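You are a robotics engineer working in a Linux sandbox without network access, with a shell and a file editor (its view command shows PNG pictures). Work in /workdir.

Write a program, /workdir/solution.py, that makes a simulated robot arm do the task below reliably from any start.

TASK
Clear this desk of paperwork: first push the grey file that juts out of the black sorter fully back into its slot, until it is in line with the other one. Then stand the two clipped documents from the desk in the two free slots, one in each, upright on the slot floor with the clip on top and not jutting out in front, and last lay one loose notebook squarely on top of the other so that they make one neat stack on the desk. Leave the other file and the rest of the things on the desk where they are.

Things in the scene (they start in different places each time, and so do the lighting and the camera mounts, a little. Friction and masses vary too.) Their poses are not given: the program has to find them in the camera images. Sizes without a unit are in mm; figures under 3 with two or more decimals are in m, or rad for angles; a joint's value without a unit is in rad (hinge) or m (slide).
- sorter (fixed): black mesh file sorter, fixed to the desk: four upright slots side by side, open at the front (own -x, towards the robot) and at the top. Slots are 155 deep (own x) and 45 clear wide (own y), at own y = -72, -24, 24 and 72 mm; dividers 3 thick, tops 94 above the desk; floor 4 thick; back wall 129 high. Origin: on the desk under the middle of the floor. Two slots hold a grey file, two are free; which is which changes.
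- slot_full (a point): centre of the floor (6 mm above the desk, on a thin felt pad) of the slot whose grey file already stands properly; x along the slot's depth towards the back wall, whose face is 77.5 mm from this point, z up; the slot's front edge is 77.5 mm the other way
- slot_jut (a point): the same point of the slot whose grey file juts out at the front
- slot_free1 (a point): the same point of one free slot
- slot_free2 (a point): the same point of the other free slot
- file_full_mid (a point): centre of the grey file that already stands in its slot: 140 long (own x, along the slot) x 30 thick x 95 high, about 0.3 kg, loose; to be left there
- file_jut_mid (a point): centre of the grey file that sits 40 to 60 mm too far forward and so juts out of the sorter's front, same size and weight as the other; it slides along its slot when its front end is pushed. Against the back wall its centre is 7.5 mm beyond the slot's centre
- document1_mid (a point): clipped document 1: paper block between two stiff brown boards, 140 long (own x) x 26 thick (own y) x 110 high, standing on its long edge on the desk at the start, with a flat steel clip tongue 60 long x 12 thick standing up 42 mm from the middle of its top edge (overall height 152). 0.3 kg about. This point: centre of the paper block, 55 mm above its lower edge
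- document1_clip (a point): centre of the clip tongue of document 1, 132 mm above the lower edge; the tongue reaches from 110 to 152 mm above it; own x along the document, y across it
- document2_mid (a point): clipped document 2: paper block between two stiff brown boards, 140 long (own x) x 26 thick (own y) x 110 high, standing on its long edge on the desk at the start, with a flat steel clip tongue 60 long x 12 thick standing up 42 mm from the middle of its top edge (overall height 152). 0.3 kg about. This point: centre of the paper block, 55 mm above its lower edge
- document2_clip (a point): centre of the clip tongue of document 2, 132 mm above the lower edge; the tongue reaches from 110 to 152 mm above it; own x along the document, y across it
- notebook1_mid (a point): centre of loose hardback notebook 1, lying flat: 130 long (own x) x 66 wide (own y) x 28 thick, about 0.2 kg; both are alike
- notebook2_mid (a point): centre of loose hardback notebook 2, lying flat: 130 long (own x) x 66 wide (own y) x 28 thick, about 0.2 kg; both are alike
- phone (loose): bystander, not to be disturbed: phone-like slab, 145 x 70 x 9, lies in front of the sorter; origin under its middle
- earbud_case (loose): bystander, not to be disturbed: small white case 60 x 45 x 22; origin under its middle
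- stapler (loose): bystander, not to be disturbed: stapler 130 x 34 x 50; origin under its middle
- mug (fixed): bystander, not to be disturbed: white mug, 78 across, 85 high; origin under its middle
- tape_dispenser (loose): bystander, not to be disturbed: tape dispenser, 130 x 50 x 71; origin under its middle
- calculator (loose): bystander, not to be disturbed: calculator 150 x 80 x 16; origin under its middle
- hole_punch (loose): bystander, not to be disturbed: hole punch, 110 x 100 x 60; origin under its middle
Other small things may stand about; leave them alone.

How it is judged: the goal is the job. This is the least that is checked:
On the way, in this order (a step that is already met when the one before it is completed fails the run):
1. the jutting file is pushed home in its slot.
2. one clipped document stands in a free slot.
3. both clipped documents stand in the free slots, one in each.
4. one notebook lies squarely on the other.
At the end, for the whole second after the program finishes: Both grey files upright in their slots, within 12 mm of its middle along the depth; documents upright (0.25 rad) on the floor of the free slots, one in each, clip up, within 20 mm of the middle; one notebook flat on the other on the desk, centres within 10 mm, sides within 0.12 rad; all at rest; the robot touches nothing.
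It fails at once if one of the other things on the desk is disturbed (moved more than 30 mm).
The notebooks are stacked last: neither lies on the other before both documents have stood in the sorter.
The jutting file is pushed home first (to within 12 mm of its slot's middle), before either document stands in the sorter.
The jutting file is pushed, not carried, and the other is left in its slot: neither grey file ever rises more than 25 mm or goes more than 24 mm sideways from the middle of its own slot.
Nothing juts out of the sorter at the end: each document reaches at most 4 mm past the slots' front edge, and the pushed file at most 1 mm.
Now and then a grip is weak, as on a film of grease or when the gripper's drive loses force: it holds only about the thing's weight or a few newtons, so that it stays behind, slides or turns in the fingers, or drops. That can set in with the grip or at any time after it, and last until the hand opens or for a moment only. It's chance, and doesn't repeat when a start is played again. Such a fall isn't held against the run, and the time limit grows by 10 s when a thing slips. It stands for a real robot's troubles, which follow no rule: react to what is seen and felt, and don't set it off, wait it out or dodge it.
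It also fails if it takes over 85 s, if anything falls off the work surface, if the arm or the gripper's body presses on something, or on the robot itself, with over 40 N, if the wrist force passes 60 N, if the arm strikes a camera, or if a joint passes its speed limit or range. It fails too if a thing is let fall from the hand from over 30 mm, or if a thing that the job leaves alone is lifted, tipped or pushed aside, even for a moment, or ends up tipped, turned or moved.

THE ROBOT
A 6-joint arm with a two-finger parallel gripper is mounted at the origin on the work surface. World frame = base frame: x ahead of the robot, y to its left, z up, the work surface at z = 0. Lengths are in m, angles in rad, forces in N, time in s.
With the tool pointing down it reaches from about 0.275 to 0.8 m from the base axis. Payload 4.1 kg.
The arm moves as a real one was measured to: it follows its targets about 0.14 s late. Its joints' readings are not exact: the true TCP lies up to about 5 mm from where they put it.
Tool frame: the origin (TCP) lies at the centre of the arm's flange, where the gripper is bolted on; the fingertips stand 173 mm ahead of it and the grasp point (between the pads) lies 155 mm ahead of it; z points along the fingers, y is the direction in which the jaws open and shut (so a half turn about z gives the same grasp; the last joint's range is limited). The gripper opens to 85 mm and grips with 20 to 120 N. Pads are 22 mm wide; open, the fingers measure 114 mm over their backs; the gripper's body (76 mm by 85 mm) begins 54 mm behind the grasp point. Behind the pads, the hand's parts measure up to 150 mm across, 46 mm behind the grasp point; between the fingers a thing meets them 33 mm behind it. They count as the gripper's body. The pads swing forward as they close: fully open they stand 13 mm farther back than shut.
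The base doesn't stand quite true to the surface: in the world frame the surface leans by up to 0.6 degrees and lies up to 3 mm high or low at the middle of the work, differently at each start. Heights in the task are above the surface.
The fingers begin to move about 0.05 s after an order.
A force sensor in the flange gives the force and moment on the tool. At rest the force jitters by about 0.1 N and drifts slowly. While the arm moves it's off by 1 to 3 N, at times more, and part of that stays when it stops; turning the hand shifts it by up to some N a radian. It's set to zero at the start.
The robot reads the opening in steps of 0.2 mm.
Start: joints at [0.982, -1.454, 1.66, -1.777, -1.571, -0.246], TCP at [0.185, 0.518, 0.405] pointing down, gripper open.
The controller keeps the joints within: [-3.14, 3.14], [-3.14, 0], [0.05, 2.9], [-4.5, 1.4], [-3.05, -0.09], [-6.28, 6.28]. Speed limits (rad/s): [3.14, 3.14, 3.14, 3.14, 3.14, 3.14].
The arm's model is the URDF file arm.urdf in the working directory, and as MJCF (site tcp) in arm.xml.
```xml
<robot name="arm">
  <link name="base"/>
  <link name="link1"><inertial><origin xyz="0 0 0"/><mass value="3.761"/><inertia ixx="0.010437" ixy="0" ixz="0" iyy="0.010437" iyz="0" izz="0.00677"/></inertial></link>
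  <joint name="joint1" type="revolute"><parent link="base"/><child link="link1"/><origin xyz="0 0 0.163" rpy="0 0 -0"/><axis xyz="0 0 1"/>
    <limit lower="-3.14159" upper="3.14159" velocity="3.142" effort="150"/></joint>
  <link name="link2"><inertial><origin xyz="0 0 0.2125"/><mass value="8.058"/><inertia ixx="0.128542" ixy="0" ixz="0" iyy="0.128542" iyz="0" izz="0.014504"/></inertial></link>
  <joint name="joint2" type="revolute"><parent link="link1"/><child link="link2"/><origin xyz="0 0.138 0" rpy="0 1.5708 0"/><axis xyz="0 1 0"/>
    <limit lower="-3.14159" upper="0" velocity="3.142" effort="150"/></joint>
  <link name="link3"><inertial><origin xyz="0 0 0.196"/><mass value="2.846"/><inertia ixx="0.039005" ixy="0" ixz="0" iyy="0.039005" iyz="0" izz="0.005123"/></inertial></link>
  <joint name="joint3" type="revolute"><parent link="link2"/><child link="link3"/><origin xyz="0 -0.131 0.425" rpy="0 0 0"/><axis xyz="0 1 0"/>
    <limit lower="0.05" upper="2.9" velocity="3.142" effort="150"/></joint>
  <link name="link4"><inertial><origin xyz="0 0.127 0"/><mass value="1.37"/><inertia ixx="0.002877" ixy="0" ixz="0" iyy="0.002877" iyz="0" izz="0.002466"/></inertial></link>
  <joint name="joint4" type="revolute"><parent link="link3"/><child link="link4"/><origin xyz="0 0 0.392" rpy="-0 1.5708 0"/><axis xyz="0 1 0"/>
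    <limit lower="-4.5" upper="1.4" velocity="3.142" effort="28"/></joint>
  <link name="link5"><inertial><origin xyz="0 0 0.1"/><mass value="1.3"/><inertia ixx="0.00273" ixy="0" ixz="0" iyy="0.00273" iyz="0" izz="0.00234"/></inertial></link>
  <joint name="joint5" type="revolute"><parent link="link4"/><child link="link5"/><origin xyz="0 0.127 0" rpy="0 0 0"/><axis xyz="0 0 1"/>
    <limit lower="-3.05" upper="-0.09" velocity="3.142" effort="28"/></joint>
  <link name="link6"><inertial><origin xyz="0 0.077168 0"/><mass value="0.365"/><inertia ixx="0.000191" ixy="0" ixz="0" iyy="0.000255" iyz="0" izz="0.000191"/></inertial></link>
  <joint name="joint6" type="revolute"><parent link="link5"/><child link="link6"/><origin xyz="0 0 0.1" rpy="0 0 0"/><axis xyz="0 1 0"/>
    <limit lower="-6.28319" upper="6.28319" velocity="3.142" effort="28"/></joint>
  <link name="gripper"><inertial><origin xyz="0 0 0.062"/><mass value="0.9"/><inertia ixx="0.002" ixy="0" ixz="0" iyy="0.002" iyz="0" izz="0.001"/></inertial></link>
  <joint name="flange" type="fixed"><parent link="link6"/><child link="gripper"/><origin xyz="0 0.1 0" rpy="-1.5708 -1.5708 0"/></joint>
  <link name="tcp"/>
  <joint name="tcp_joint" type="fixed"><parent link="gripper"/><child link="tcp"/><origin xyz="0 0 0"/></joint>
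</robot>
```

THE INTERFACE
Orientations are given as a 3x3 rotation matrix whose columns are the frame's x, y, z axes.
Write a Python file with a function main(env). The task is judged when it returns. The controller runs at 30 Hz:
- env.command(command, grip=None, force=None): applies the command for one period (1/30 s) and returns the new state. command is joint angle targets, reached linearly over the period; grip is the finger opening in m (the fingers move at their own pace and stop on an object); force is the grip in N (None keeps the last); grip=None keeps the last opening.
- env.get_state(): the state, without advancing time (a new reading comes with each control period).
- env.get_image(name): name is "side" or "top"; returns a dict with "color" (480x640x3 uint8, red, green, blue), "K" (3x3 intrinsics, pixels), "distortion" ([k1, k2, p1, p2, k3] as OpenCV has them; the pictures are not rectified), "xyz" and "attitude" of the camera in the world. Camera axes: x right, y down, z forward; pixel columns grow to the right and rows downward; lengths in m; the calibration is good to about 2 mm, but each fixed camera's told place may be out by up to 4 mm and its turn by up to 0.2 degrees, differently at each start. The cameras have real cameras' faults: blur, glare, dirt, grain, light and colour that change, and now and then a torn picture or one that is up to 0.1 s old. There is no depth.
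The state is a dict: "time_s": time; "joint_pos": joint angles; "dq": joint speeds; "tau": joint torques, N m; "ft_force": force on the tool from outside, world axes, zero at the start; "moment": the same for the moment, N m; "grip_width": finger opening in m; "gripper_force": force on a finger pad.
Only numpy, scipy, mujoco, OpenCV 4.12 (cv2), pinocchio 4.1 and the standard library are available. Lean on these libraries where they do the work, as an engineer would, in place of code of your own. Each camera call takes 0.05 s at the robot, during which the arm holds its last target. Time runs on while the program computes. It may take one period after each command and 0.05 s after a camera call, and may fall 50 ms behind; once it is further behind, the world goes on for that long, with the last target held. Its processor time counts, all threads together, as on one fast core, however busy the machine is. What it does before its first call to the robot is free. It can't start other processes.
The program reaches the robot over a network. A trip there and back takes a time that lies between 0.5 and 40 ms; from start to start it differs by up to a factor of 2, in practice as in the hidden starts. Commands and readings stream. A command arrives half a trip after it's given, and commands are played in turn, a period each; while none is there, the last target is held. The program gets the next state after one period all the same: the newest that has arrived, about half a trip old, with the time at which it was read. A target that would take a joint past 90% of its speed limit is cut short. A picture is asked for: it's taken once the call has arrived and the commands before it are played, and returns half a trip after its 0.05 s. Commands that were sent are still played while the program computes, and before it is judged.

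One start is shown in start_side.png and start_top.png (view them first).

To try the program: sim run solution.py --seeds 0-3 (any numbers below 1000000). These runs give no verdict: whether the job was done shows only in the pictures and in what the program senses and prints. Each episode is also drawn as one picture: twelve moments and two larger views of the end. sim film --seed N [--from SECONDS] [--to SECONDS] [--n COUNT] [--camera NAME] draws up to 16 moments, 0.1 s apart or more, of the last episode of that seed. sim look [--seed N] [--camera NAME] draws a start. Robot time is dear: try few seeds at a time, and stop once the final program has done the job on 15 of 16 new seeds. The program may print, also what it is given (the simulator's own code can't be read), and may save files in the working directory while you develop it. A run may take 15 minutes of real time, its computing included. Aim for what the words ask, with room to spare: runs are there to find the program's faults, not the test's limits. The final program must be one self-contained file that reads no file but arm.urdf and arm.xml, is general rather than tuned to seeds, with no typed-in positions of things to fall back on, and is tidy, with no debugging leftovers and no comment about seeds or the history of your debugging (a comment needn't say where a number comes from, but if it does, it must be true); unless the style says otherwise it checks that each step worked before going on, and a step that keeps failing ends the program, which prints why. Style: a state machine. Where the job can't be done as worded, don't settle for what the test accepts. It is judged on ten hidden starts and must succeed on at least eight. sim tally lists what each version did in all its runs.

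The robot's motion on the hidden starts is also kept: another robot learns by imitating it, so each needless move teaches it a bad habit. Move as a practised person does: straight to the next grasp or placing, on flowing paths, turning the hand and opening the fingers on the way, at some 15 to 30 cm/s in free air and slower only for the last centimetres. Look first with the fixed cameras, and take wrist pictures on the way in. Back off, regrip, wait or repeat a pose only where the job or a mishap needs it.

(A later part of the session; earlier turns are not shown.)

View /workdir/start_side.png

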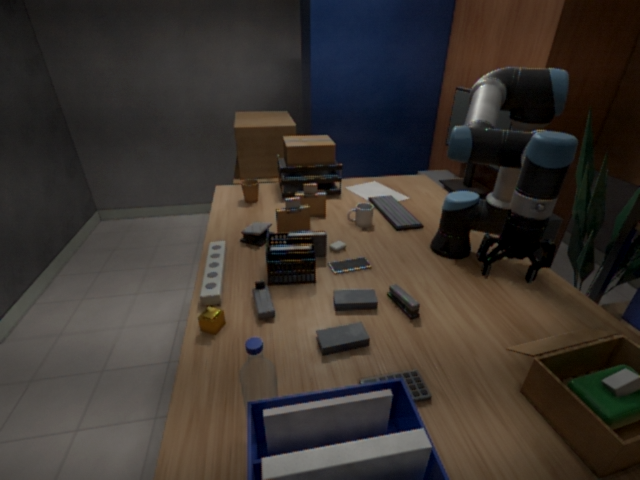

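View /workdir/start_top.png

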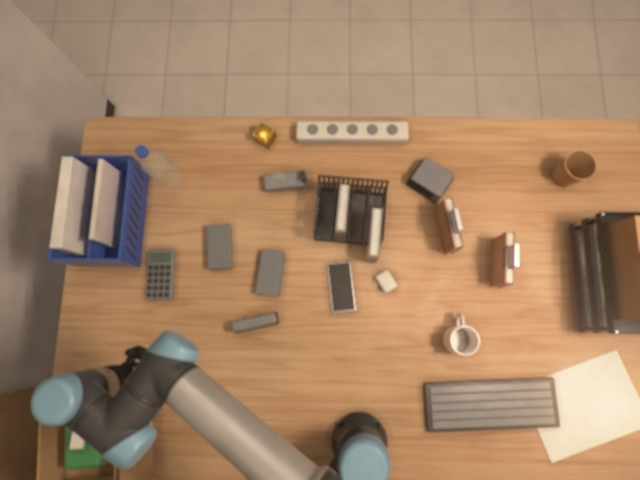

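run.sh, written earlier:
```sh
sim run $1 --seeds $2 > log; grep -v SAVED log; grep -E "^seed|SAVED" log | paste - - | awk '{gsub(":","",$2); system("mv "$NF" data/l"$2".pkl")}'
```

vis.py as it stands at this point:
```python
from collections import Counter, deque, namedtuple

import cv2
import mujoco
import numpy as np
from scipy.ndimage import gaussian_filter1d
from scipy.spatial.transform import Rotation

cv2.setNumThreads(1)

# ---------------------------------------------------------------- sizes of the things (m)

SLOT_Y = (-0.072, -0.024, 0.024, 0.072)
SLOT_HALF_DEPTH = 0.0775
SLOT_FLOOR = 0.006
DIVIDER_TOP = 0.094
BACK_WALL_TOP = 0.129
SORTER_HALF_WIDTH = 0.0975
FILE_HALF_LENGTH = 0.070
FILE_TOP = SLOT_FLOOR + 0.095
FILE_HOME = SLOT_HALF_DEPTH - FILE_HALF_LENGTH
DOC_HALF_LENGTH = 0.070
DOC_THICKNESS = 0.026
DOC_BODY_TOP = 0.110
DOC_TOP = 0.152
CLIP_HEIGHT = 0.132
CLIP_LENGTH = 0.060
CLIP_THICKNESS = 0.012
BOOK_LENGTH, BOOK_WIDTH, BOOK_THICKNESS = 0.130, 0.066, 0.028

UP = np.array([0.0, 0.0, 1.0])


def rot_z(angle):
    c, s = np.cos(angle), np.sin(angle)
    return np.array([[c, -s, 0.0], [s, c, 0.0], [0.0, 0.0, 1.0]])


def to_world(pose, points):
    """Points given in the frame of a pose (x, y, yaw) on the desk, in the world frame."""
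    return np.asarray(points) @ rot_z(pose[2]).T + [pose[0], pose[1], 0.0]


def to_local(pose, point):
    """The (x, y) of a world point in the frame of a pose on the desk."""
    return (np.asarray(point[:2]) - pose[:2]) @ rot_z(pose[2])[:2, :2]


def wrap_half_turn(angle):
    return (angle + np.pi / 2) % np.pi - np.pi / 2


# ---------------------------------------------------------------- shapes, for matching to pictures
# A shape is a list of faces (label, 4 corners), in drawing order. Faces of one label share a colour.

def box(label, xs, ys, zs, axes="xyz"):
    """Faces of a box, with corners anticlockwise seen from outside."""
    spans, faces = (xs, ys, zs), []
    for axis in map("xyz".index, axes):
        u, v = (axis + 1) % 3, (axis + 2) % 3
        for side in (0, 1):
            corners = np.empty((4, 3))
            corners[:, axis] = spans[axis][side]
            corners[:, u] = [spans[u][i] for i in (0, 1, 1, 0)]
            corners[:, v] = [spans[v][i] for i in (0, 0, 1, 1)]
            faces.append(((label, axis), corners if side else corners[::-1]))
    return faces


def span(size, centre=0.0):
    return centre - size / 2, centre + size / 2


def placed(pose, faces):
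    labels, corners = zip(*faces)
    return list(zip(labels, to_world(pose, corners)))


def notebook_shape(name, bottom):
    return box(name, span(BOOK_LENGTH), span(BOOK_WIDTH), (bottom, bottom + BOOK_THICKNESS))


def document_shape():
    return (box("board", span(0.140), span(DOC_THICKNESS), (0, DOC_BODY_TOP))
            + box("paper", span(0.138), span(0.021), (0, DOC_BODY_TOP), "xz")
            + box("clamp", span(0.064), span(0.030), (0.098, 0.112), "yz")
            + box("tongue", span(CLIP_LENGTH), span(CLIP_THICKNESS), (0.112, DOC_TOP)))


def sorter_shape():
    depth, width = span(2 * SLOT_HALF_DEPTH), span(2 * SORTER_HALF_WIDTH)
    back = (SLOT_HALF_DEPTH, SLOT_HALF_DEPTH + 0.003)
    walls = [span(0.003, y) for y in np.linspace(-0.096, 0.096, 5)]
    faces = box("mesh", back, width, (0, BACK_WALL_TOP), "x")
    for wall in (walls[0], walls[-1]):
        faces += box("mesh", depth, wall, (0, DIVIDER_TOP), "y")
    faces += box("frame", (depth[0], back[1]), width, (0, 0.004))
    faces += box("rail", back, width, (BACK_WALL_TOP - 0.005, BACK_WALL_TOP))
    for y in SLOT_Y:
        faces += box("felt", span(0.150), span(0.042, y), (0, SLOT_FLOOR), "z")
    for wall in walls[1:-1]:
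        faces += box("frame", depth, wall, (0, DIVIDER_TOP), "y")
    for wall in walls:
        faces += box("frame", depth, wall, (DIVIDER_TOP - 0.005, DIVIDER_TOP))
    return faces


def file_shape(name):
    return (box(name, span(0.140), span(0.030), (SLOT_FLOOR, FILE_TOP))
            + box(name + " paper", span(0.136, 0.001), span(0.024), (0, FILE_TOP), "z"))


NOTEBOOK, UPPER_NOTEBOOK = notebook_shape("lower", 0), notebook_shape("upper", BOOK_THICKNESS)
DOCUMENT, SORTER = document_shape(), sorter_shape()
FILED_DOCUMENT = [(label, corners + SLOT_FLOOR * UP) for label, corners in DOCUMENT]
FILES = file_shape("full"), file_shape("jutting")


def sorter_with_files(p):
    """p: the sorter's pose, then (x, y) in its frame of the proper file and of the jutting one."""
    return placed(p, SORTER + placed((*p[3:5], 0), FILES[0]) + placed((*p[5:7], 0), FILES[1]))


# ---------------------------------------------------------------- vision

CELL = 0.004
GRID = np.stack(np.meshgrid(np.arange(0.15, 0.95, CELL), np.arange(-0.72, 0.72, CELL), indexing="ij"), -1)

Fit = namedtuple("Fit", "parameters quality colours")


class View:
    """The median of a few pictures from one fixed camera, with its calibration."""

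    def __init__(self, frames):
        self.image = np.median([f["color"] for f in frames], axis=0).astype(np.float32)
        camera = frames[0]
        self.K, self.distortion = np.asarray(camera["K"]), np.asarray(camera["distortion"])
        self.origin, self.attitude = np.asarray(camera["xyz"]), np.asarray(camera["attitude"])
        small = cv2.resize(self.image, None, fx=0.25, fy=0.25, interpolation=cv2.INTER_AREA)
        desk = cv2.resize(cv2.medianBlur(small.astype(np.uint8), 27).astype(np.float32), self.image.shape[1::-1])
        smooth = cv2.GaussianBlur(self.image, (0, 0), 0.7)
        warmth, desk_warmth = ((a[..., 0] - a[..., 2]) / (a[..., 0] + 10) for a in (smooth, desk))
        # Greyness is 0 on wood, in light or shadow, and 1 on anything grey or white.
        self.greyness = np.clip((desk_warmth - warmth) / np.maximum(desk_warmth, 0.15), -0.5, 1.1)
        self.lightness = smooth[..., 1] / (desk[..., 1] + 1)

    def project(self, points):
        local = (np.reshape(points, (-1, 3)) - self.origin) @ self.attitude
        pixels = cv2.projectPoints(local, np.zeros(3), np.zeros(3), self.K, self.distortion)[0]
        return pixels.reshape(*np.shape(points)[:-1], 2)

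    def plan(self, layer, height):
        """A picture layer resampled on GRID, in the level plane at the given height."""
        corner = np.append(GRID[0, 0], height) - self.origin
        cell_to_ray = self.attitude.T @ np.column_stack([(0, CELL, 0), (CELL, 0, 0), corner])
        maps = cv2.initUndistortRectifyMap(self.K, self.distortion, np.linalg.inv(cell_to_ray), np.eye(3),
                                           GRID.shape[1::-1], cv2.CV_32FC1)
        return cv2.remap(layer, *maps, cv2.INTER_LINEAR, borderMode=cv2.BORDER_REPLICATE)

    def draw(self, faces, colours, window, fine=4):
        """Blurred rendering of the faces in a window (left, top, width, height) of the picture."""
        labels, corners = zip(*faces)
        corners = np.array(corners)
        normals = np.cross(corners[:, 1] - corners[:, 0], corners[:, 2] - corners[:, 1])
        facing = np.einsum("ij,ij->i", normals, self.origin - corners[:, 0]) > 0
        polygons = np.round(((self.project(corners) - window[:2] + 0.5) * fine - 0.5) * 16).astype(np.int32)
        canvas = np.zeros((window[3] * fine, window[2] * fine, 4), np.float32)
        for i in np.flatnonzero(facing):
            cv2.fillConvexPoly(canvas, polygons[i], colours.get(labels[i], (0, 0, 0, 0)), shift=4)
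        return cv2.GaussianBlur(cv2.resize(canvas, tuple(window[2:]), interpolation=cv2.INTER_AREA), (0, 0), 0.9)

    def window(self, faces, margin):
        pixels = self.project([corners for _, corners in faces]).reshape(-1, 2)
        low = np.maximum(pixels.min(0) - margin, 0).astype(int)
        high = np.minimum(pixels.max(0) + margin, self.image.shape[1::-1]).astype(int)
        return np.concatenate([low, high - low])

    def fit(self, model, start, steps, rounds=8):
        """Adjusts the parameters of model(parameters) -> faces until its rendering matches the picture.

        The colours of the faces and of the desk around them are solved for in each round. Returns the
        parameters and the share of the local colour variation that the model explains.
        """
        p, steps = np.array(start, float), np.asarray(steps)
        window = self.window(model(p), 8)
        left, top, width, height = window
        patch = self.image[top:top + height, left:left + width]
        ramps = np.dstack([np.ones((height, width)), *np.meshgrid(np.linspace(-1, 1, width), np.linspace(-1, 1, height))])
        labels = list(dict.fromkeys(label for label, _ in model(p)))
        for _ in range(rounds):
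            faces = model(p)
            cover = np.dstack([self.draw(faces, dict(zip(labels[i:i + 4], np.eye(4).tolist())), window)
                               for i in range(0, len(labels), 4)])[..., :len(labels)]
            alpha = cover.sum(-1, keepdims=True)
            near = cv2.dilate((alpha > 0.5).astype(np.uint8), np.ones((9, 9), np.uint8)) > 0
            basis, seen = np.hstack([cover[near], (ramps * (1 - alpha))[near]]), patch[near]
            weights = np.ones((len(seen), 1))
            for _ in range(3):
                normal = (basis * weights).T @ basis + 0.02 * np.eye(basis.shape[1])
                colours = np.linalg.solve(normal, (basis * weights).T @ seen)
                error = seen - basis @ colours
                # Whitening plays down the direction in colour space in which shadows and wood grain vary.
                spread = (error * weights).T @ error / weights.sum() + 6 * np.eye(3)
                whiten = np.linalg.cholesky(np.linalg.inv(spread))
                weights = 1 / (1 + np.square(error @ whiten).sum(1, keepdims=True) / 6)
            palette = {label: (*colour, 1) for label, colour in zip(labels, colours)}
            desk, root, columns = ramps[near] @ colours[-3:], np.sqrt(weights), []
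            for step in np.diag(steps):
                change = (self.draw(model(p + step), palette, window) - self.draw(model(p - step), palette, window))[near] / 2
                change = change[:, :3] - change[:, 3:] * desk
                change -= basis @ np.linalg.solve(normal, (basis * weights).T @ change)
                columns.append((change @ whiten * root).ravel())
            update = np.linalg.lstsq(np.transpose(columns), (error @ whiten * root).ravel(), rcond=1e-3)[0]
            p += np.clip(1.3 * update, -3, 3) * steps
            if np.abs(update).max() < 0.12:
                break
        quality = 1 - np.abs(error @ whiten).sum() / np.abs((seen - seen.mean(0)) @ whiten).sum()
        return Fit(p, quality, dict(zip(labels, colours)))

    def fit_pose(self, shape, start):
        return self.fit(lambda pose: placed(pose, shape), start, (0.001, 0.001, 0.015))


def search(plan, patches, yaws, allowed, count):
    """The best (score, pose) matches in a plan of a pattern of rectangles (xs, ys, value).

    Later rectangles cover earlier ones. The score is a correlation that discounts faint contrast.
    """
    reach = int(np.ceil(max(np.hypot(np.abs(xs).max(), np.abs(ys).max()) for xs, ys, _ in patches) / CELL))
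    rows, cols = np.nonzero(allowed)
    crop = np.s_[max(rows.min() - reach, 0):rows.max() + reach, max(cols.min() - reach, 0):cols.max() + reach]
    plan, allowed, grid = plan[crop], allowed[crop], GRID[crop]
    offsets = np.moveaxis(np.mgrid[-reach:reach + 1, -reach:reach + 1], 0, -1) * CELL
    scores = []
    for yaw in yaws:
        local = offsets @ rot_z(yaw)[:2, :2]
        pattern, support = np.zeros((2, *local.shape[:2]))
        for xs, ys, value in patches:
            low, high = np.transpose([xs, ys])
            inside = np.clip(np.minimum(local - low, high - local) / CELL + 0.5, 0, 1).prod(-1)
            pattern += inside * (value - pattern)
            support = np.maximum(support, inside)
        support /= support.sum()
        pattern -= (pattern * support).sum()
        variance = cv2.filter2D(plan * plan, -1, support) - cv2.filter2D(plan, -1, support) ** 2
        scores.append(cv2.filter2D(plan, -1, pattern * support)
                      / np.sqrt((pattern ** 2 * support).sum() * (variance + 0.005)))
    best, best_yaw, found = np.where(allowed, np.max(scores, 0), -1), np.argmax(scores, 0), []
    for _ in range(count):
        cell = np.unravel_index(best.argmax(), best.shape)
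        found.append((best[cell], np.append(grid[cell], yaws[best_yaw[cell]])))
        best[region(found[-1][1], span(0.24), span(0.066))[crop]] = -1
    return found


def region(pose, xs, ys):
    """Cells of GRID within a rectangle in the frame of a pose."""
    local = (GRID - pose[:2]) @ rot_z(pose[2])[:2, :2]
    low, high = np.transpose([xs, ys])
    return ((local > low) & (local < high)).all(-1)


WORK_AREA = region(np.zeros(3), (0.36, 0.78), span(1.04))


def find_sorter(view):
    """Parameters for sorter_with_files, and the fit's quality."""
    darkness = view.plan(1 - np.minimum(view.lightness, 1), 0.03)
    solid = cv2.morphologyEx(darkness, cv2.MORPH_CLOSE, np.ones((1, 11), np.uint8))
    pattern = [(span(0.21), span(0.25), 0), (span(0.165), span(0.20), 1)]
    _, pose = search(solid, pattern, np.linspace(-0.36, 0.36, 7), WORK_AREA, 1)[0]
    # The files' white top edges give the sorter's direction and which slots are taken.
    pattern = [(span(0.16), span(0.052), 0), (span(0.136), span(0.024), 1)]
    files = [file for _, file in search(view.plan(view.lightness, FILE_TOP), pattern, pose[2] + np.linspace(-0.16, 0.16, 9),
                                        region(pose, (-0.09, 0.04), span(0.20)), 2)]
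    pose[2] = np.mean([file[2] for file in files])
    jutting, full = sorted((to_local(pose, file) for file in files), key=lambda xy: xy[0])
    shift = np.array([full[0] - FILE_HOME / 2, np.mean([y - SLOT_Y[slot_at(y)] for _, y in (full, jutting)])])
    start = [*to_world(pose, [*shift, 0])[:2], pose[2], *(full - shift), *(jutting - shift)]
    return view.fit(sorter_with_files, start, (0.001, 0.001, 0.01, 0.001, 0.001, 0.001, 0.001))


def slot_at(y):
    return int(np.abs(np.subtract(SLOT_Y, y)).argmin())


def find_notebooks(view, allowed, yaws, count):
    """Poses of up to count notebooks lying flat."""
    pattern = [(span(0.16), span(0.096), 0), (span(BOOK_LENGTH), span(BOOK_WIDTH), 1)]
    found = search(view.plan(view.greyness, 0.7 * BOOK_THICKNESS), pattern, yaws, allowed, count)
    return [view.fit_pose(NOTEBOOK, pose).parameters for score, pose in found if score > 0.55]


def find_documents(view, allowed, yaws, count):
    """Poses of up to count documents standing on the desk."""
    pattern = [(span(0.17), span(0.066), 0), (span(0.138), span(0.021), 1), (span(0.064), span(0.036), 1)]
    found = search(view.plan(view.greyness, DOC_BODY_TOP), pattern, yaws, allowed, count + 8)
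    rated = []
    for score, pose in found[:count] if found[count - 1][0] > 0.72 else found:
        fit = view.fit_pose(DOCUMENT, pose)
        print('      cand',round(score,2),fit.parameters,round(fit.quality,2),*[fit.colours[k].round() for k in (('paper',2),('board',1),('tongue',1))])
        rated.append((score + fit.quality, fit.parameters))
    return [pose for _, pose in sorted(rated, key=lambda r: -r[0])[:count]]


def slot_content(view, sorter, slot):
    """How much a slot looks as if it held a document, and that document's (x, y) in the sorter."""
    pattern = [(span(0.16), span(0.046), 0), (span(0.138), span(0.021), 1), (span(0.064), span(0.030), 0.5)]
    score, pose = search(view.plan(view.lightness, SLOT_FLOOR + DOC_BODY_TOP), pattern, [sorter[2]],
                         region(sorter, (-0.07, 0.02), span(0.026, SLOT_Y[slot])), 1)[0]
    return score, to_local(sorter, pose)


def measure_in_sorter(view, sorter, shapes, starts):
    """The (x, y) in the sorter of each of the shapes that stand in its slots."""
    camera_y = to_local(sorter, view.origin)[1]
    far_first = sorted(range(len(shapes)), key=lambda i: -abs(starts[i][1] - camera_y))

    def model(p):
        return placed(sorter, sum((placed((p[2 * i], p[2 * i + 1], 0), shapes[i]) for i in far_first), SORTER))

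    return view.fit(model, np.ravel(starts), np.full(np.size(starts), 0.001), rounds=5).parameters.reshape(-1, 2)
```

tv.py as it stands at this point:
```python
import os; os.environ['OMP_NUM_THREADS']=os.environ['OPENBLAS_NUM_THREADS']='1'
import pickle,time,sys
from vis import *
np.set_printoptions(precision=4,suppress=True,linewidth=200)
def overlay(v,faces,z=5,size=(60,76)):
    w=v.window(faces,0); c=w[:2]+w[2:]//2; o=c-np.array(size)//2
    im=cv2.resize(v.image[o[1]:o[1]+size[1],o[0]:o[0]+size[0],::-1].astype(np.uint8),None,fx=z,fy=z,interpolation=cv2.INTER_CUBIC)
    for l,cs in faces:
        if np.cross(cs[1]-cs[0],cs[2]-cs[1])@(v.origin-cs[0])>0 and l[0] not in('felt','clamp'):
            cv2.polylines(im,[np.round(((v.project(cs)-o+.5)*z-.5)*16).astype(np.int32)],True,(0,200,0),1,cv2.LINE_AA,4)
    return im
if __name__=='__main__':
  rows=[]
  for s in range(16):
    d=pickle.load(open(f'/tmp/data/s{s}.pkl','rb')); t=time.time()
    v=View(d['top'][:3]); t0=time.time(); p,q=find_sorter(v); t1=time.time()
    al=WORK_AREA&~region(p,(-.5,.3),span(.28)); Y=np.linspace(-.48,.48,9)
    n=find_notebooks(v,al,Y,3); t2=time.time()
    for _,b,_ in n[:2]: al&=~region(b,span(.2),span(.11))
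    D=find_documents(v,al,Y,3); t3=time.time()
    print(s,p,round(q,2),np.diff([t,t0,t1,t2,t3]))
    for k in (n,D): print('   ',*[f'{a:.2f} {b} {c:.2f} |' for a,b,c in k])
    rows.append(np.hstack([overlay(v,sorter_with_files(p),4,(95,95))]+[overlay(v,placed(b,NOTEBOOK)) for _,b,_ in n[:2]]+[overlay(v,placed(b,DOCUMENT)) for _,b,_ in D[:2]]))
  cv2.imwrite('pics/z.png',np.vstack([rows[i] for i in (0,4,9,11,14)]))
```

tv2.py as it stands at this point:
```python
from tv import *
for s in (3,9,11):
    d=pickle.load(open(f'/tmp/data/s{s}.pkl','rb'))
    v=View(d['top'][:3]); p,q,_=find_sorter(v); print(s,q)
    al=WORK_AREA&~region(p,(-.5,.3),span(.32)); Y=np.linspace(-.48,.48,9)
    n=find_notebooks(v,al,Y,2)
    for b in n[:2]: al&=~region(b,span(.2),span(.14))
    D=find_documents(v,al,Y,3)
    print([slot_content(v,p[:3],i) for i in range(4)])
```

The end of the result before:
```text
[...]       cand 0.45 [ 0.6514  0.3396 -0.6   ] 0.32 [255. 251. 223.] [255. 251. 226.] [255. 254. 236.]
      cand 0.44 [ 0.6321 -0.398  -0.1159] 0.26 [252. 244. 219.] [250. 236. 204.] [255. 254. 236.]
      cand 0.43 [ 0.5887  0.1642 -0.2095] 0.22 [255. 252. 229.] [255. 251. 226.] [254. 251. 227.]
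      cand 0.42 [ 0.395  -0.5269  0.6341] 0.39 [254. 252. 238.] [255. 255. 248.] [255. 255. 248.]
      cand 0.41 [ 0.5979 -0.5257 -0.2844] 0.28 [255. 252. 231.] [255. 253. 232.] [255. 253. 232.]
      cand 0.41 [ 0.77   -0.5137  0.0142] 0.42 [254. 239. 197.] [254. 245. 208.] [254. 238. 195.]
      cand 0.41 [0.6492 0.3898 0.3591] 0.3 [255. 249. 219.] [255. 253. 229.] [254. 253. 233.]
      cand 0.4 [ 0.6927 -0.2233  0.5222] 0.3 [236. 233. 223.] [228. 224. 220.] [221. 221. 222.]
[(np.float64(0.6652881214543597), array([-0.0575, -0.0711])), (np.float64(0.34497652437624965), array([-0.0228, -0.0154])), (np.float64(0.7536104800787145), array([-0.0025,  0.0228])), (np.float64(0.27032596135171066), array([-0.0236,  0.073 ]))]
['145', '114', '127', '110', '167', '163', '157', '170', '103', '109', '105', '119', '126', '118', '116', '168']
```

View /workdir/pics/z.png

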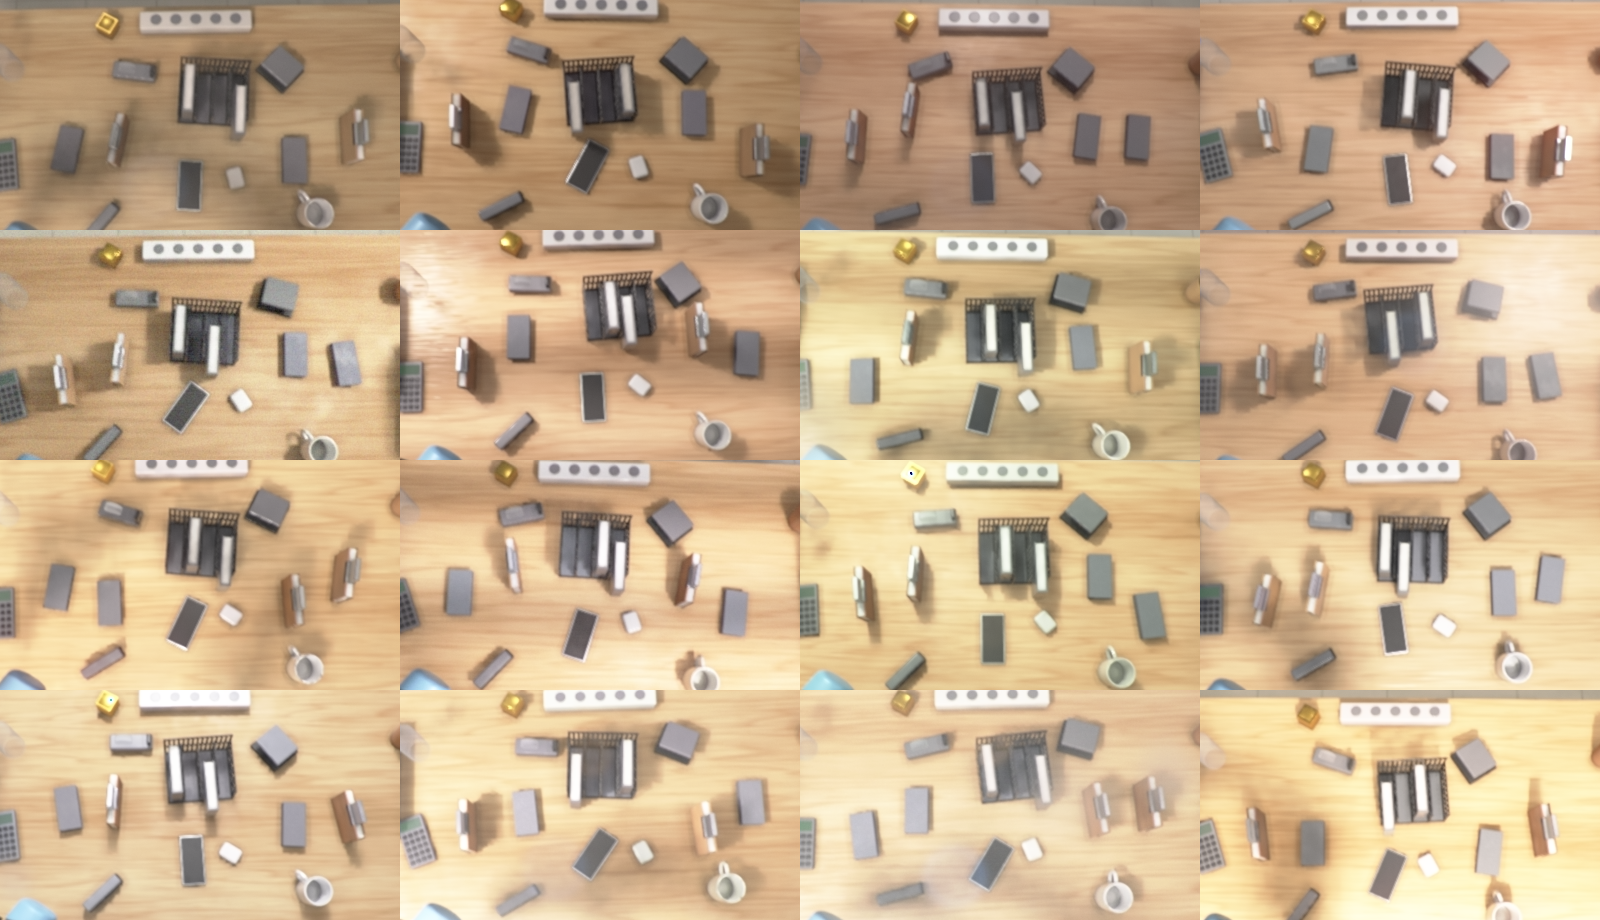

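```bash
cd /workdir; python3 - <<'E'
s=open('vis.py').read()
a=s.index('    found = search(view.plan(view.greyness, DOC_BODY_TOP)'); b=s.index('def slot_content')
s=s[:a]+'''    found = search(view.plan(view.greyness, DOC_BODY_TOP), pattern, yaws, allowed, count + 2)
    if found[count - 1][0] > 0.7:
        found = found[:count]
    else:  # Where glare bleaches the desk, a document shows as a dark patch rather than a grey one.
        outline = [(span(0.20), span(0.11), 1), (span(0.145), span(0.05), 0)]
        found += search(view.plan(view.lightness, DOC_BODY_TOP / 2), outline, yaws, allowed, count + 2)
    poses = []
    for fit in sorted((view.fit_pose(DOCUMENT, pose) for _, pose in found), key=lambda fit: -fit.quality):
        has_paper = fit.colours["paper", 2][2] > 1.15 * fit.colours["board", 1][2] or fit.quality > 0.7
        is_new = all(np.linalg.norm(fit.parameters[:2] - pose[:2]) > 0.06 for pose in poses)
        if fit.quality > 0.48 and has_paper and is_new:
            poses.append(fit.parameters)
    return poses[:count]


'''+s[b:]
s=s.replace("""    if found[count - 1][0] > 0.7:
        found = found[:count]
    else:  # Where glare bleaches the desk, a document shows as a dark patch rather than a grey one.
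        outline = [(span(0.20), span(0.11), 1), (span(0.145), span(0.05), 0)]
        found +=""","""    if found[count - 1][0] > 0.72:
        return [view.fit_pose(DOCUMENT, pose).parameters for _, pose in found[:count]]
    # Where glare bleaches the desk, a document shows as a dark patch rather than a grey one.
    outline = [(span(0.20), span(0.11), 1), (span(0.145), span(0.05), 0)]
    found +=""").replace("(0.001, 0.001, 0.015))","(0.001, 0.001, 0.015), rounds=14)")
open('vis.py','w').write(s)
E
cat > job.py <<'E'


# ---------------------------------------------------------------- the job

CRUISE = 0.215  # Height of the grasp point at which the fingers clear every clip.
DOC_GRASP = 0.139
DOC_CARRY = DOC_GRASP + FILE_TOP + 0.04
BOOK_GRASP = 0.023
BOOK_CARRY = BOOK_GRASP + 0.10
PUSH_HEIGHT, PUSH_TILT = 0.06, 0.35
PUSH_REACH = TIP_BEYOND_GRASP * np.sin(PUSH_TILT) + PAD_HALF_WIDTH * np.cos(PUSH_TILT)
ANY_YAW = np.linspace(-np.pi / 2, np.pi / 2, 24, endpoint=False)


class Job:
    """The state machine. Each state is a method that returns the next state, or None when all is done."""

    VISITS = {"survey": 4, "push_file": 3, "next_step": 30, "pick_document": 7, "file_document": 9, "push_document": 3,
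              "pick_notebook": 6, "stack_notebook": 5, "put_down": 3, "inspect": 8}

    def __init__(self, env):
        self.env, self.arm, self.calibration = env, Arm(env), Calibration()
        self.first_view = self.sorter = None
        self.files = None       # (x, y) in the sorter of the proper file and of the one to push
        self.free_slots = []    # slots that are free at the start
        self.filed = {}         # slot -> (x, y) in the sorter of its document
        self.documents = []     # poses of those still on the desk, the next one first
        self.book = self.base = None
        self.book_bottom = 0.0
        self.grasp_slide = 0.0  # how far along the held thing the fingers are from its middle
        self.last_held = None   # where the hand last had the thing it is working on

    def run(self):
        state, visits, trouble = self.survey, Counter(), None
        while state:
            name = state.__name__
            visits[name] += 1
            if visits[name] > self.VISITS[name]:
                raise Failure(f"step '{name}' keeps failing")
            try:
                state = state()
            except Mishap as mishap:
                self.report(f"{name}: {mishap}")
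                self.last_held = self.arm.point
                state = self.put_down if self.arm.held_width else self.inspect

    def report(self, text):
        print(f"{self.arm.state['time_s']:5.1f} s  {text}")

    def look(self, camera="top"):
        return View([self.env.get_image(camera) for _ in range(3)])

    def arch(self, goal, height, rise_radius=0.05, fall_radius=0.05):
        """Legs up to a height and across to above a goal."""
        here = self.arm.target
        rise = [(at_height(here, height), FAST, rise_radius)] if here[2] < height - 0.005 else []
        return rise + [(at_height(goal, height), FAST, fall_radius)]

    def grip(self, seen, thickness):
        """Grips the thing seen at a pose, and learns from where the fingers find it."""
        hand = self.arm.target
        offset = self.arm.grip(thickness)
        if offset is None:
            self.arm.release(min(thickness + 0.03, FULL_OPENING))
            raise Mishap("the fingers did not close on the thing")
        along, across, _ = rot_z(hand[3]).T
        self.calibration.add(seen, hand[:3] + offset * across, across)
        self.grasp_slide = (hand[:2] - self.calibration.correct(seen)[:2]) @ along[:2]

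    def push(self, place, goal_x):
        """Pushes what stands at (x, y) in the sorter along its slot. Returns whether it was felt to get there."""
        arm, sorter = self.arm, self.calibration.correct(self.sorter)
        along, across, _ = rot_z(sorter[2]).T
        expected, distance = place[0] - FILE_HALF_LENGTH - PUSH_REACH, goal_x - place[0]
        touched, blocked = None, False

        def at(x):
            return hand_pose(sorter, (x, place[1], PUSH_HEIGHT), PUSH_TILT)

        def arrived():
            nonlocal touched, blocked
            x = to_local(sorter, arm.point)[0]
            if arm.point[2] > PUSH_HEIGHT + 0.02 or x < expected - 0.012:
                return False
            if touched is None and x < expected + 0.012 and arm.jolt[3:] @ across > 0.10:
                touched = x - 0.001
            blocked = arm.jolt[:3] @ along < -8
            return blocked or to_local(sorter, arm.target)[0] > (touched or expected) + distance - 0.003

        ready = at(expected - 0.045)
        arm.move(self.arch(ready, CRUISE, fall_radius=0.10)
                 + [(at_height(ready, PUSH_HEIGHT + 0.025), FAST, 0), (ready, NEAR, 0.02),
                    (at(expected + distance + 0.012), PUSH, 0)], arrived, opening=0.0)
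        if blocked:
            arm.halt()
        else:
            arm.move([(at((touched or expected) + distance), PUSH, 0)])
            arm.settle(0.001)
        if touched:
            self.calibration.add(to_world(self.sorter, (expected, place[1], 0)), at(touched), along)
        self.leave = [(at_height(at(to_local(sorter, arm.target)[0] - 0.035), PUSH_HEIGHT + 0.025), FAST, 0.025)]
        return touched is not None and not blocked

    def set_down(self, goal, contact):
        """Presses on if the held thing touched early, having slid or turned. Returns whether it sits as planned."""
        arm = self.arm
        if contact is not None and arm.point[2] > goal[2] + 0.005:
            unloaded = arm.wrench[2] - arm.jolt[2]
            if arm.move([(at_height(goal, goal[2] - 0.008), TOUCH, 0)],
                        lambda: arm.wrench[2] - unloaded > 10 and arm.target[2] < arm.point[2] - 0.001):
                arm.halt()
        self.last_held = arm.point
        print('   set', round((arm.point[2] - goal[2])*1e3,1), contact)
        return contact is not None and abs(arm.point[2] - goal[2]) < 0.007

    # ---- states

    def survey(self):
        view = self.first_view = self.look()
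        layout, quality, _ = find_sorter(view)
        self.sorter, self.files = layout[:3], layout[3:].reshape(2, 2)
        self.free_slots = sorted(set(range(4)) - {slot_at(y) for _, y in self.files})
        # The strip in line with the sorter is left out: the phone there looks much like a notebook.
        allowed, yaws = WORK_AREA & ~region(self.sorter, span(1.0), span(0.32)), np.linspace(-0.6, 0.6, 11)
        books = find_notebooks(view, allowed, yaws, 2)
        for book in books:
            allowed &= ~region(book, span(0.20), span(0.14))
        documents = find_documents(view, allowed, yaws, 2)
        if quality < 0.45 or (len(self.free_slots), len(documents), len(books)) != (2, 2, 2):
            self.report(f"survey: sorter match {quality:.2f}, {len(self.free_slots)} free slots, "
                        f"{len(documents)} documents, {len(books)} notebooks")
            return self.survey
        self.documents, (self.book, self.base) = (
            sorted(poses, key=lambda pose: abs(to_local(self.sorter, pose)[1])) for poses in (documents, books))
        return self.push_file

    def push_file(self):
        goal_x = np.clip(self.files[0, 0] + 0.001, 0, FILE_HOME - 0.002)
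        if not self.push(self.files[1], goal_x):
            return self.inspect
        self.files[1, 0] = goal_x
        return self.next_step

    def next_step(self):
        return self.pick_document if self.documents else self.pick_notebook

    def pick_document(self):
        grasp = hand_pose(self.calibration.correct(self.documents[0]), (0, 0, DOC_GRASP))
        self.arm.move(self.arch(grasp, CRUISE, fall_radius=0.045)
                      + [(at_height(grasp, DOC_GRASP + 0.025), FAST, 0), (grasp, NEAR, 0)], opening=0.048)
        self.grip(self.documents[0], CLIP_THICKNESS)
        return self.file_document

    def file_document(self):
        arm, sorter = self.arm, self.calibration.correct(self.sorter)
        own_y, *waiting_y = (to_local(self.sorter, pose)[1] for pose in self.documents)
        empty = [slot for slot in self.free_slots if slot not in self.filed]
        # Keeping the documents in their left-to-right order means that neither has to pass over the other.
        slot = empty[-1] if waiting_y and waiting_y[0] < own_y else empty[0]
        others_y = waiting_y + [y for _, y in self.filed.values()]
        passes_over = any((y - own_y) * (y - SLOT_Y[slot]) < 0 for y in others_y)
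        height, shift = DOC_GRASP + DOC_TOP + 0.03 if passes_over else DOC_CARRY, np.zeros(2)
        for attempt in range(4):
            goal = hand_pose(sorter, (self.grasp_slide + shift[0], SLOT_Y[slot] + shift[1], DOC_GRASP + SLOT_FLOOR))
            descent = [(at_height(goal, DOC_GRASP + bottom), speed, 0) for bottom, speed in (
                (DIVIDER_TOP + 0.012, FAST), (DIVIDER_TOP - 0.010, FEEL), (SLOT_FLOOR + 0.028, NEAR),
                (SLOT_FLOOR + 0.004, FEEL), (SLOT_FLOOR - 0.014, TOUCH))]
            contact = arm.lower(self.arch(goal, height, 0.06, 0.03) + descent, below=DOC_CARRY - 0.008)
            if contact is None or arm.point[2] < DOC_GRASP + DIVIDER_TOP - 0.03:
                break
            self.report("file_document: the document came down on the sorter's rim")
            force, moment = contact.reshape(2, 3) @ rot_z(sorter[2])
            lever = (np.array([-moment[1], moment[0]]) - (GRASP_OFFSET + DOC_GRASP) * force[:2]) / force[2]
            if arm.point[2] > DOC_GRASP + BACK_WALL_TOP - 0.015:
                shift[0] -= 0.007
            else:
                shift[1] = -shift[1] or -np.sign(lever[1]) * 0.008
        else:
            raise Mishap("the document does not go into its slot")
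        seated = self.set_down(goal, contact)
        arm.release(0.030)
        if not seated:
            return self.inspect
        self.filed[slot] = np.array([0, SLOT_Y[slot]])
        self.documents.pop(0)
        return self.next_step

    def push_document(self):
        self.push(min(self.filed.values(), key=lambda place: place[0]), 0.0)
        return self.inspect

    def pick_notebook(self):
        arm = self.arm
        grasp = hand_pose(self.calibration.correct(self.book), (0, 0, self.book_bottom + BOOK_GRASP))
        legs = self.arch(grasp, CRUISE, fall_radius=0.10) + [(at_height(grasp, grasp[2] + 0.024), FAST, 0), (grasp, FEEL, 0)]
        for _ in range(3):
            contact = arm.lower(legs, below=grasp[2] + 0.04, force=6.0, opening=FULL_OPENING)
            if contact is None:
                self.grip(self.book, BOOK_WIDTH)
                return self.stack_notebook
            self.report("pick_notebook: a finger came down on the notebook")
            along, across, _ = rot_z(grasp[3]).T
            grasp[:3] += 0.008 * np.sign(contact[3:] @ along) * across
            legs = self.arch(grasp, arm.target[2] + 0.01, 0.003, 0.003) + [(grasp, FEEL, 0)]
        raise Mishap("the fingers do not get around the notebook")

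    def stack_notebook(self):
        arm, base = self.arm, self.calibration.correct(self.base)
        base[2] = arm.target[3] + wrap_half_turn(base[2] - arm.target[3])
        goal = hand_pose(base, (self.grasp_slide, 0, BOOK_THICKNESS + BOOK_GRASP))
        (x0, y0), (x1, y1) = to_local(self.sorter, arm.target), to_local(self.sorter, goal)
        legs = self.arch(goal, BOOK_CARRY if np.hypot(x1 - x0, y1 - y0) > 0.05 else goal[2] + 0.02, 0.05, 0.045)
        # A notebook from the other side of the sorter passes in front of it.
        front, side = -SLOT_HALF_DEPTH - BOOK_LENGTH / 2 - 0.035, SORTER_HALF_WIDTH + 0.08
        for y in np.sign(y0 - y1) * np.array([side, -side]):
            if (y - y0) * (y - y1) < 0 and max(x0, x1) > front:
                via = to_world(self.sorter, (min(front, x0 + (x1 - x0) * (y - y0) / (y1 - y0)), y, BOOK_CARRY))
                legs.insert(-1, (np.array([*via, arm.target[3] + (goal[3] - arm.target[3]) * (y - y0) / (y1 - y0), 0]), FAST, 0.05))
        legs += [(at_height(goal, goal[2] + above), speed, 0) for above, speed in ((0.02, FAST), (0.004, FEEL), (-0.016, TOUCH))]
        self.set_down(goal, arm.lower(legs, below=goal[2] + 0.06, force=4.0))
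        arm.release(FULL_OPENING)
        return self.inspect

    def put_down(self):
        raise Failure("todo")

    def stand_clear(self, points):
        """Moves to the nearest place from which the arm hides none of the points from the top camera."""
        arm = self.arm
        spots = [at_height(arm.target, CRUISE)] + [
            np.array([x, y, CRUISE, arm.target[3], 0]) for x in np.arange(0.20, 0.61, 0.04) for y in np.arange(-0.48, 0.49, 0.04)
            if np.hypot(x, y) > 0.33]
        spots.sort(key=lambda spot: np.linalg.norm(spot[:2] - arm.target[:2]))
        spot = next((spot for spot in spots if not arm.hides(spot, self.first_view.origin, points)), spots[-1])
        arm.move(self.arch(spot, CRUISE))
        arm.settle(0.01)

    def inspect(self):
        corners = np.array([(x, y, 0) for x in (-1, 1) for y in (-1, 1)])
        self.stand_clear(np.vstack([to_world(self.sorter, corners * 0.085 + FILE_TOP * UP), to_world(self.base, corners * (.07,.04,0))]))
        view = self.look()
        print('slots',[slot_content(view,self.sorter,s) for s in range(4)])
        r=measure_in_sorter(view,self.sorter,[*FILES]+[FILED_DOCUMENT]*len(self.filed),[*self.files,*self.filed.values()])
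        print('x',r[:,0]*1e3,'y',np.array([y-SLOT_Y[slot_at(y)] for y in r[:,1]])*1e3)
        f=view.fit(lambda p:placed(self.base,NOTEBOOK)+placed(p,UPPER_NOTEBOOK),self.base,(.001,.001,.015)); print('stack',(f[0]-self.base)*1e3,f[1])
        f=view.fit(lambda p:placed(p[3:],NOTEBOOK)+placed(p,UPPER_NOTEBOOK),np.tile(self.base,2),(.001,.001,.015)*2); print('stack6',(f[0]-np.tile(self.base,2))*1e3,f[1])
        self.look('side')


def main(env):
    job = Job(env)
    try:
        job.run()
        job.report("done")
    except Failure as failure:
        job.report(f"gave up: {failure}")
E
python3 - <<'E'
s=open('job.py').read()
s=s.replace('''        here = self.arm.target
        rise = [(at_height(here, height), FAST, rise_radius)] if here[2] < height - 0.005 else []
        return rise + [(at_height(goal, height), FAST, fall_radius)]''','''        legs, self.way_out = self.way_out, []
        here = legs[-1][0] if legs else self.arm.target
        if here[2] < height - 0.005:
            legs.append((at_height(here, height), FAST, rise_radius))
        return legs + [(at_height(goal, height), FAST, fall_radius)]''').replace("self.leave =","self.way_out =").replace("        self.last_held = None ","        self.way_out = []       # legs that free the hand before it can rise\n        self.last_held = None ")
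open('job.py','w').write(s)
E
cat > tv3.py <<'E'
import os; os.environ['OMP_NUM_THREADS']=os.environ['OPENBLAS_NUM_THREADS']='1'
import pickle,glob,time
from solution import *
np.set_printoptions(precision=3,suppress=True,linewidth=200)
d0=pickle.load(open('/tmp/data/s1.pkl','rb'))
sets=[(s,pickle.load(open(f'/tmp/data/s{s}.pkl','rb'))['top']) for s in range(16)]+[(f[-7:-4],[{**d0['top'][0],'color':cv2.imread(f)[...,::-1]}]*3) for f in sorted(glob.glob('/tmp/look/*'))]
class E:
    def get_state(s): return d0['state']
    def get_image(s,n): return s.f.pop(0)
bad=0
for s,f in sets:
    e=E(); e.f=list(f); j=Job(e); t=time.time(); r=j.survey(); t=time.time()-t
    ok=r.__name__!='survey'
    if ok:
        ys=np.sort([p[1] for p in j.documents+[j.book,j.base]]); ok=np.abs(ys-ys.mean()-[-.4,-.255,.255,.4]).max()<.03 and abs(j.files[0,0])<.005 and -.066<j.files[1,0]<-.036
    if not ok or t>.5: bad+=not ok; print(s,ok,round(t,2),j.sorter,j.files.ravel(),j.documents,j.book,j.base)
print(bad,'bad of',len(sets))
E
cat vis.py arm.py job.py > solution.py; python3 tv3.py; cat solution.py logw.py > dev.py; bash run.sh dev.py 1-4
```

```text
3 True 0.88 [ 0.62  -0.02   0.018] [-0.002 -0.023 -0.042  0.024] [array([ 0.488, -0.403,  0.111]), array([ 0.525,  0.411, -0.107])] [ 0.454 -0.252 -0.162] [0.583 0.256 0.044]
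11 True 0.81 [ 0.618  0.001 -0.099] [-0.001  0.025 -0.057 -0.072] [array([ 0.496,  0.258, -0.105]), array([ 0.524, -0.41 ,  0.117])] [ 0.576 -0.264 -0.081] [ 0.462  0.411 -0.133]
12 True 0.51 [ 0.65  -0.023 -0.072] [-0.002 -0.027 -0.042 -0.073] [array([ 0.471, -0.261, -0.093]), array([ 0.579,  0.259, -0.009])] [ 0.537 -0.401  0.087] [ 0.535  0.415 -0.16 ]
13 True 0.5 [ 0.62  -0.022  0.086] [ 0.001 -0.072 -0.048 -0.022] [array([ 0.531, -0.4  , -0.059]), array([0.488, 0.407, 0.126])] [ 0.595 -0.248 -0.062] [ 0.542  0.261 -0.201]
124 True 0.51 [0.659 0.001 0.038] [ 0.     0.023 -0.056  0.074] [array([ 0.539, -0.265,  0.107]), array([ 0.545,  0.396, -0.073])] [0.501 0.243 0.13 ] [ 0.557 -0.437  0.175]
  0.6 s  survey: sorter match 0.31, 2 free slots, 2 documents, 2 notebooks
134 False 0.93 [ 0.473  0.373 -0.075] [-0.     0.09  -0.061 -0.107] [] None None
  0.6 s  survey: sorter match 0.45, 3 free slots, 2 documents, 2 notebooks
142 False 0.82 [0.553 0.379 0.106] [-0.015  0.05  -0.113  0.056] [] None None
148 True 0.75 [0.631 0.006 0.039] [ 0.004  0.021 -0.057 -0.071] [array([ 0.474,  0.257, -0.158]), array([ 0.502, -0.416, -0.004])] [ 0.48  -0.263  0.148] [0.531 0.399 0.189]
  0.6 s  survey: sorter match 0.35, 2 free slots, 1 documents, 2 notebooks
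163 False 0.8 [ 0.565 -0.371 -0.256] [ 0.016  0.106 -0.047 -0.093] [] None None
173 True 0.81 [ 0.609  0.017 -0.033] [ 0.    -0.074 -0.055  0.069] [array([ 0.557, -0.229, -0.132]), array([ 0.468, -0.384,  0.052])] [ 0.482  0.267 -0.098] [0.519 0.431 0.076]
178 False 0.47 [ 0.645 -0.012  0.011] [ 0.006  0.026 -0.034 -0.071] [array([ 0.56 , -0.233,  0.151]), array([0.479, 0.416, 0.112])] [ 0.483  0.263 -0.029] [ 0.499 -0.381  0.085]
4 bad of 96
seed 1: ran (26.69 s, 0.62 s of it while the program computed)
  peaks (forces smoothed over 0.04 s; joint_speed as a share of its limit): {'wrist_N': 19.68, 'joint_speed': 0.32}
  printed:
       set -0.8 [-3.6453  0.5537  8.093  -0.0472  0.6888  0.0049]
       set -1.9 [-3.3514  0.9793 11.4084  0.1305  0.8954  0.0104]
       set -27.5 [-1.418   0.3037  6.4984  0.2016  0.3998 -0.0054]
    slots [(np.float64(0.7990075520897651), array([ 0.0034, -0.0688])), (np.float64(0.8135088116190019), array([-0.0048, -0.02  ])), (np.float64(0.7673950071910133), array([-0.0013,  0.0238])), (np.float64(0.7859093776621187), array([-0.0056,  0.0723]))]
    x [-0.8027  2.0914 -1.2322  3.4562] y [-0.4996 -2.3498  3.4857  2.5207]
    stack [-5.268  -7.0138  0.3095] 0.813705375779382
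    stack6 [-4.2428 -7.1049 -0.401  -9.6496 -7.3093 -5.0561] 0.8321796341888723
     24.7 s  done
    survey@0 push_file@0 next_step@141 pick_document@141 file_document@230 next_step@352 pick_document@352 file_document@452 next_step@589 pick_notebook@589 stack_notebook@680 inspect@688
    touch [(0.05, 7.6), (0.26, -0.8), (-0.39, -3.2), (-0.25, -5.4)]
seed 2: ran (27.07 s, 0.67 s of it while the program computed)
  peaks (forces smoothed over 0.04 s; joint_speed as a share of its limit): {'wrist_N': 16.79, 'joint_speed': 0.32}
  printed:
       set 1.5 [-2.5392  0.2056  9.7594 -0.008   0.6305 -0.0113]
       set -2.6 [-3.3818 -0.1264 12.9255  0.0902  0.7465  0.0046]
       set -27.5 [-2.3674 -0.2047  7.2838 -0.0755  0.5693 -0.0136]
    slots [(np.float64(0.7874638879901014), array([ 0.0019, -0.0752])), (np.float64(0.812925667698199), array([-0.0023, -0.0234])), (np.float64(0.82060445556006), array([-0.0024,  0.0288])), (np.float64(0.790220523909771), array([-0.0019,  0.073 ]))]
    x [-0.7916  0.9447  0.9209 -2.7597] y [-0.7458  3.79   -1.3843  0.341 ]
    stack [-5.2684  7.3258 -2.7053] 0.7221515401475833
    stack6 [-5.0524  8.7957  3.5153 -5.3196  1.1807 -3.8665] 0.7403985765756604
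     25.2 s  done
    survey@0 push_file@0 next_step@140 pick_document@140 file_document@237 next_step@352 pick_document@352 file_document@459 next_step@594 pick_notebook@594 stack_notebook@686 inspect@694
    touch [(0.03, 0.3), (-0.26, 0.7), (0.41, 3.2), (0.27, 2.4)]
seed 3: ran (24.86 s, 1.15 s of it while the program computed)
  peaks (forces smoothed over 0.04 s; joint_speed as a share of its limit): {'wrist_N': 23.34, 'joint_speed': 0.33}
  printed:
       set 2.1 [-2.7736 -0.1816 12.7452  0.1165  0.7835  0.0073]
       set 4.0 [-4.1387  0.0257 20.5721  0.0708  1.3595  0.006 ]
     21.5 s  pick_notebook: the hand bumped into something
     21.5 s  inspect: the hand bumped into something
    slots [(np.float64(0.7602797273619835), array([ 0.0006, -0.0764])), (np.float64(0.7855083084858527), array([-0.0024, -0.0204])), (np.float64(0.712125144901073), array([-0.0094,  0.0278])), (np.float64(0.8221391210660292), array([-0.0006,  0.0716]))]
    x [-1.7789  1.0178  2.6005 -1.7627] y [ 0.7238  1.4716 -3.1538 -0.3712]
    stack [-5.4683 -3.3377 -0.2968] 0.7715813490781869
    stack6 [ -4.8753  -2.9956   0.834  -13.3039 -13.3701  -4.6857] 0.8379116002518651
     22.9 s  done
    survey@0 push_file@0 next_step@139 pick_document@139 file_document@247 next_step@372 pick_document@372 file_document@479 next_step@605 pick_notebook@605 inspect@608 inspect@610
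    touch [(0.0, 6.1), (-0.4, 0.3), (0.41, 7.6)]
seed 4: ran (27.77 s, 0.63 s of it while the program computed)
  peaks (forces smoothed over 0.04 s; joint_speed as a share of its limit): {'wrist_N': 20.49, 'joint_speed': 0.31}
  printed:
       set -0.7 [-3.6216  1.7655 12.3028  0.2306  0.7168  0.0145]
       set -0.4 [-3.2146  0.9432 12.591   0.1196  0.8233  0.0015]
       set -27.6 [-1.1698  1.0435  5.1825  0.2414  0.343  -0.0151]
    slots [(np.float64(0.7659695834738187), array([-0.0045, -0.0711])), (np.float64(0.7594811993499634), array([-0.0004, -0.0266])), (np.float64(0.8067235681605688), array([-0.0089,  0.0249])), (np.float64(0.7759078887532525), array([-0.0048,  0.0694]))]
    x [ 0.5701 -1.2326 -2.7672 -2.934 ] y [-2.9515 -0.2938 -0.0994 -0.4093]
    stack [-1.4927 10.3201 -0.3242] 0.7825660966457633
    stack6 [-3.3203 10.8796  3.1946 -3.2724  2.0836 14.9436] 0.8065093464770946
     25.7 s  done
    survey@0 push_file@0 next_step@135 pick_document@135 file_document@221 next_step@354 pick_document@354 file_document@461 next_step@599 pick_notebook@599 stack_notebook@695 inspect@703
    touch [(0.09, 5.9), (0.25, 5.2), (0.41, 5.9), (-0.25, 2.8)]
seed 1 drawn, picture: /workdir/pics/film_22_1.png
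seed 2 drawn, picture: /workdir/pics/film_22_2.png
seed 3 drawn, picture: /workdir/pics/film_22_3.png
seed 4 drawn, picture: /workdir/pics/film_22_4.png
4 run
```

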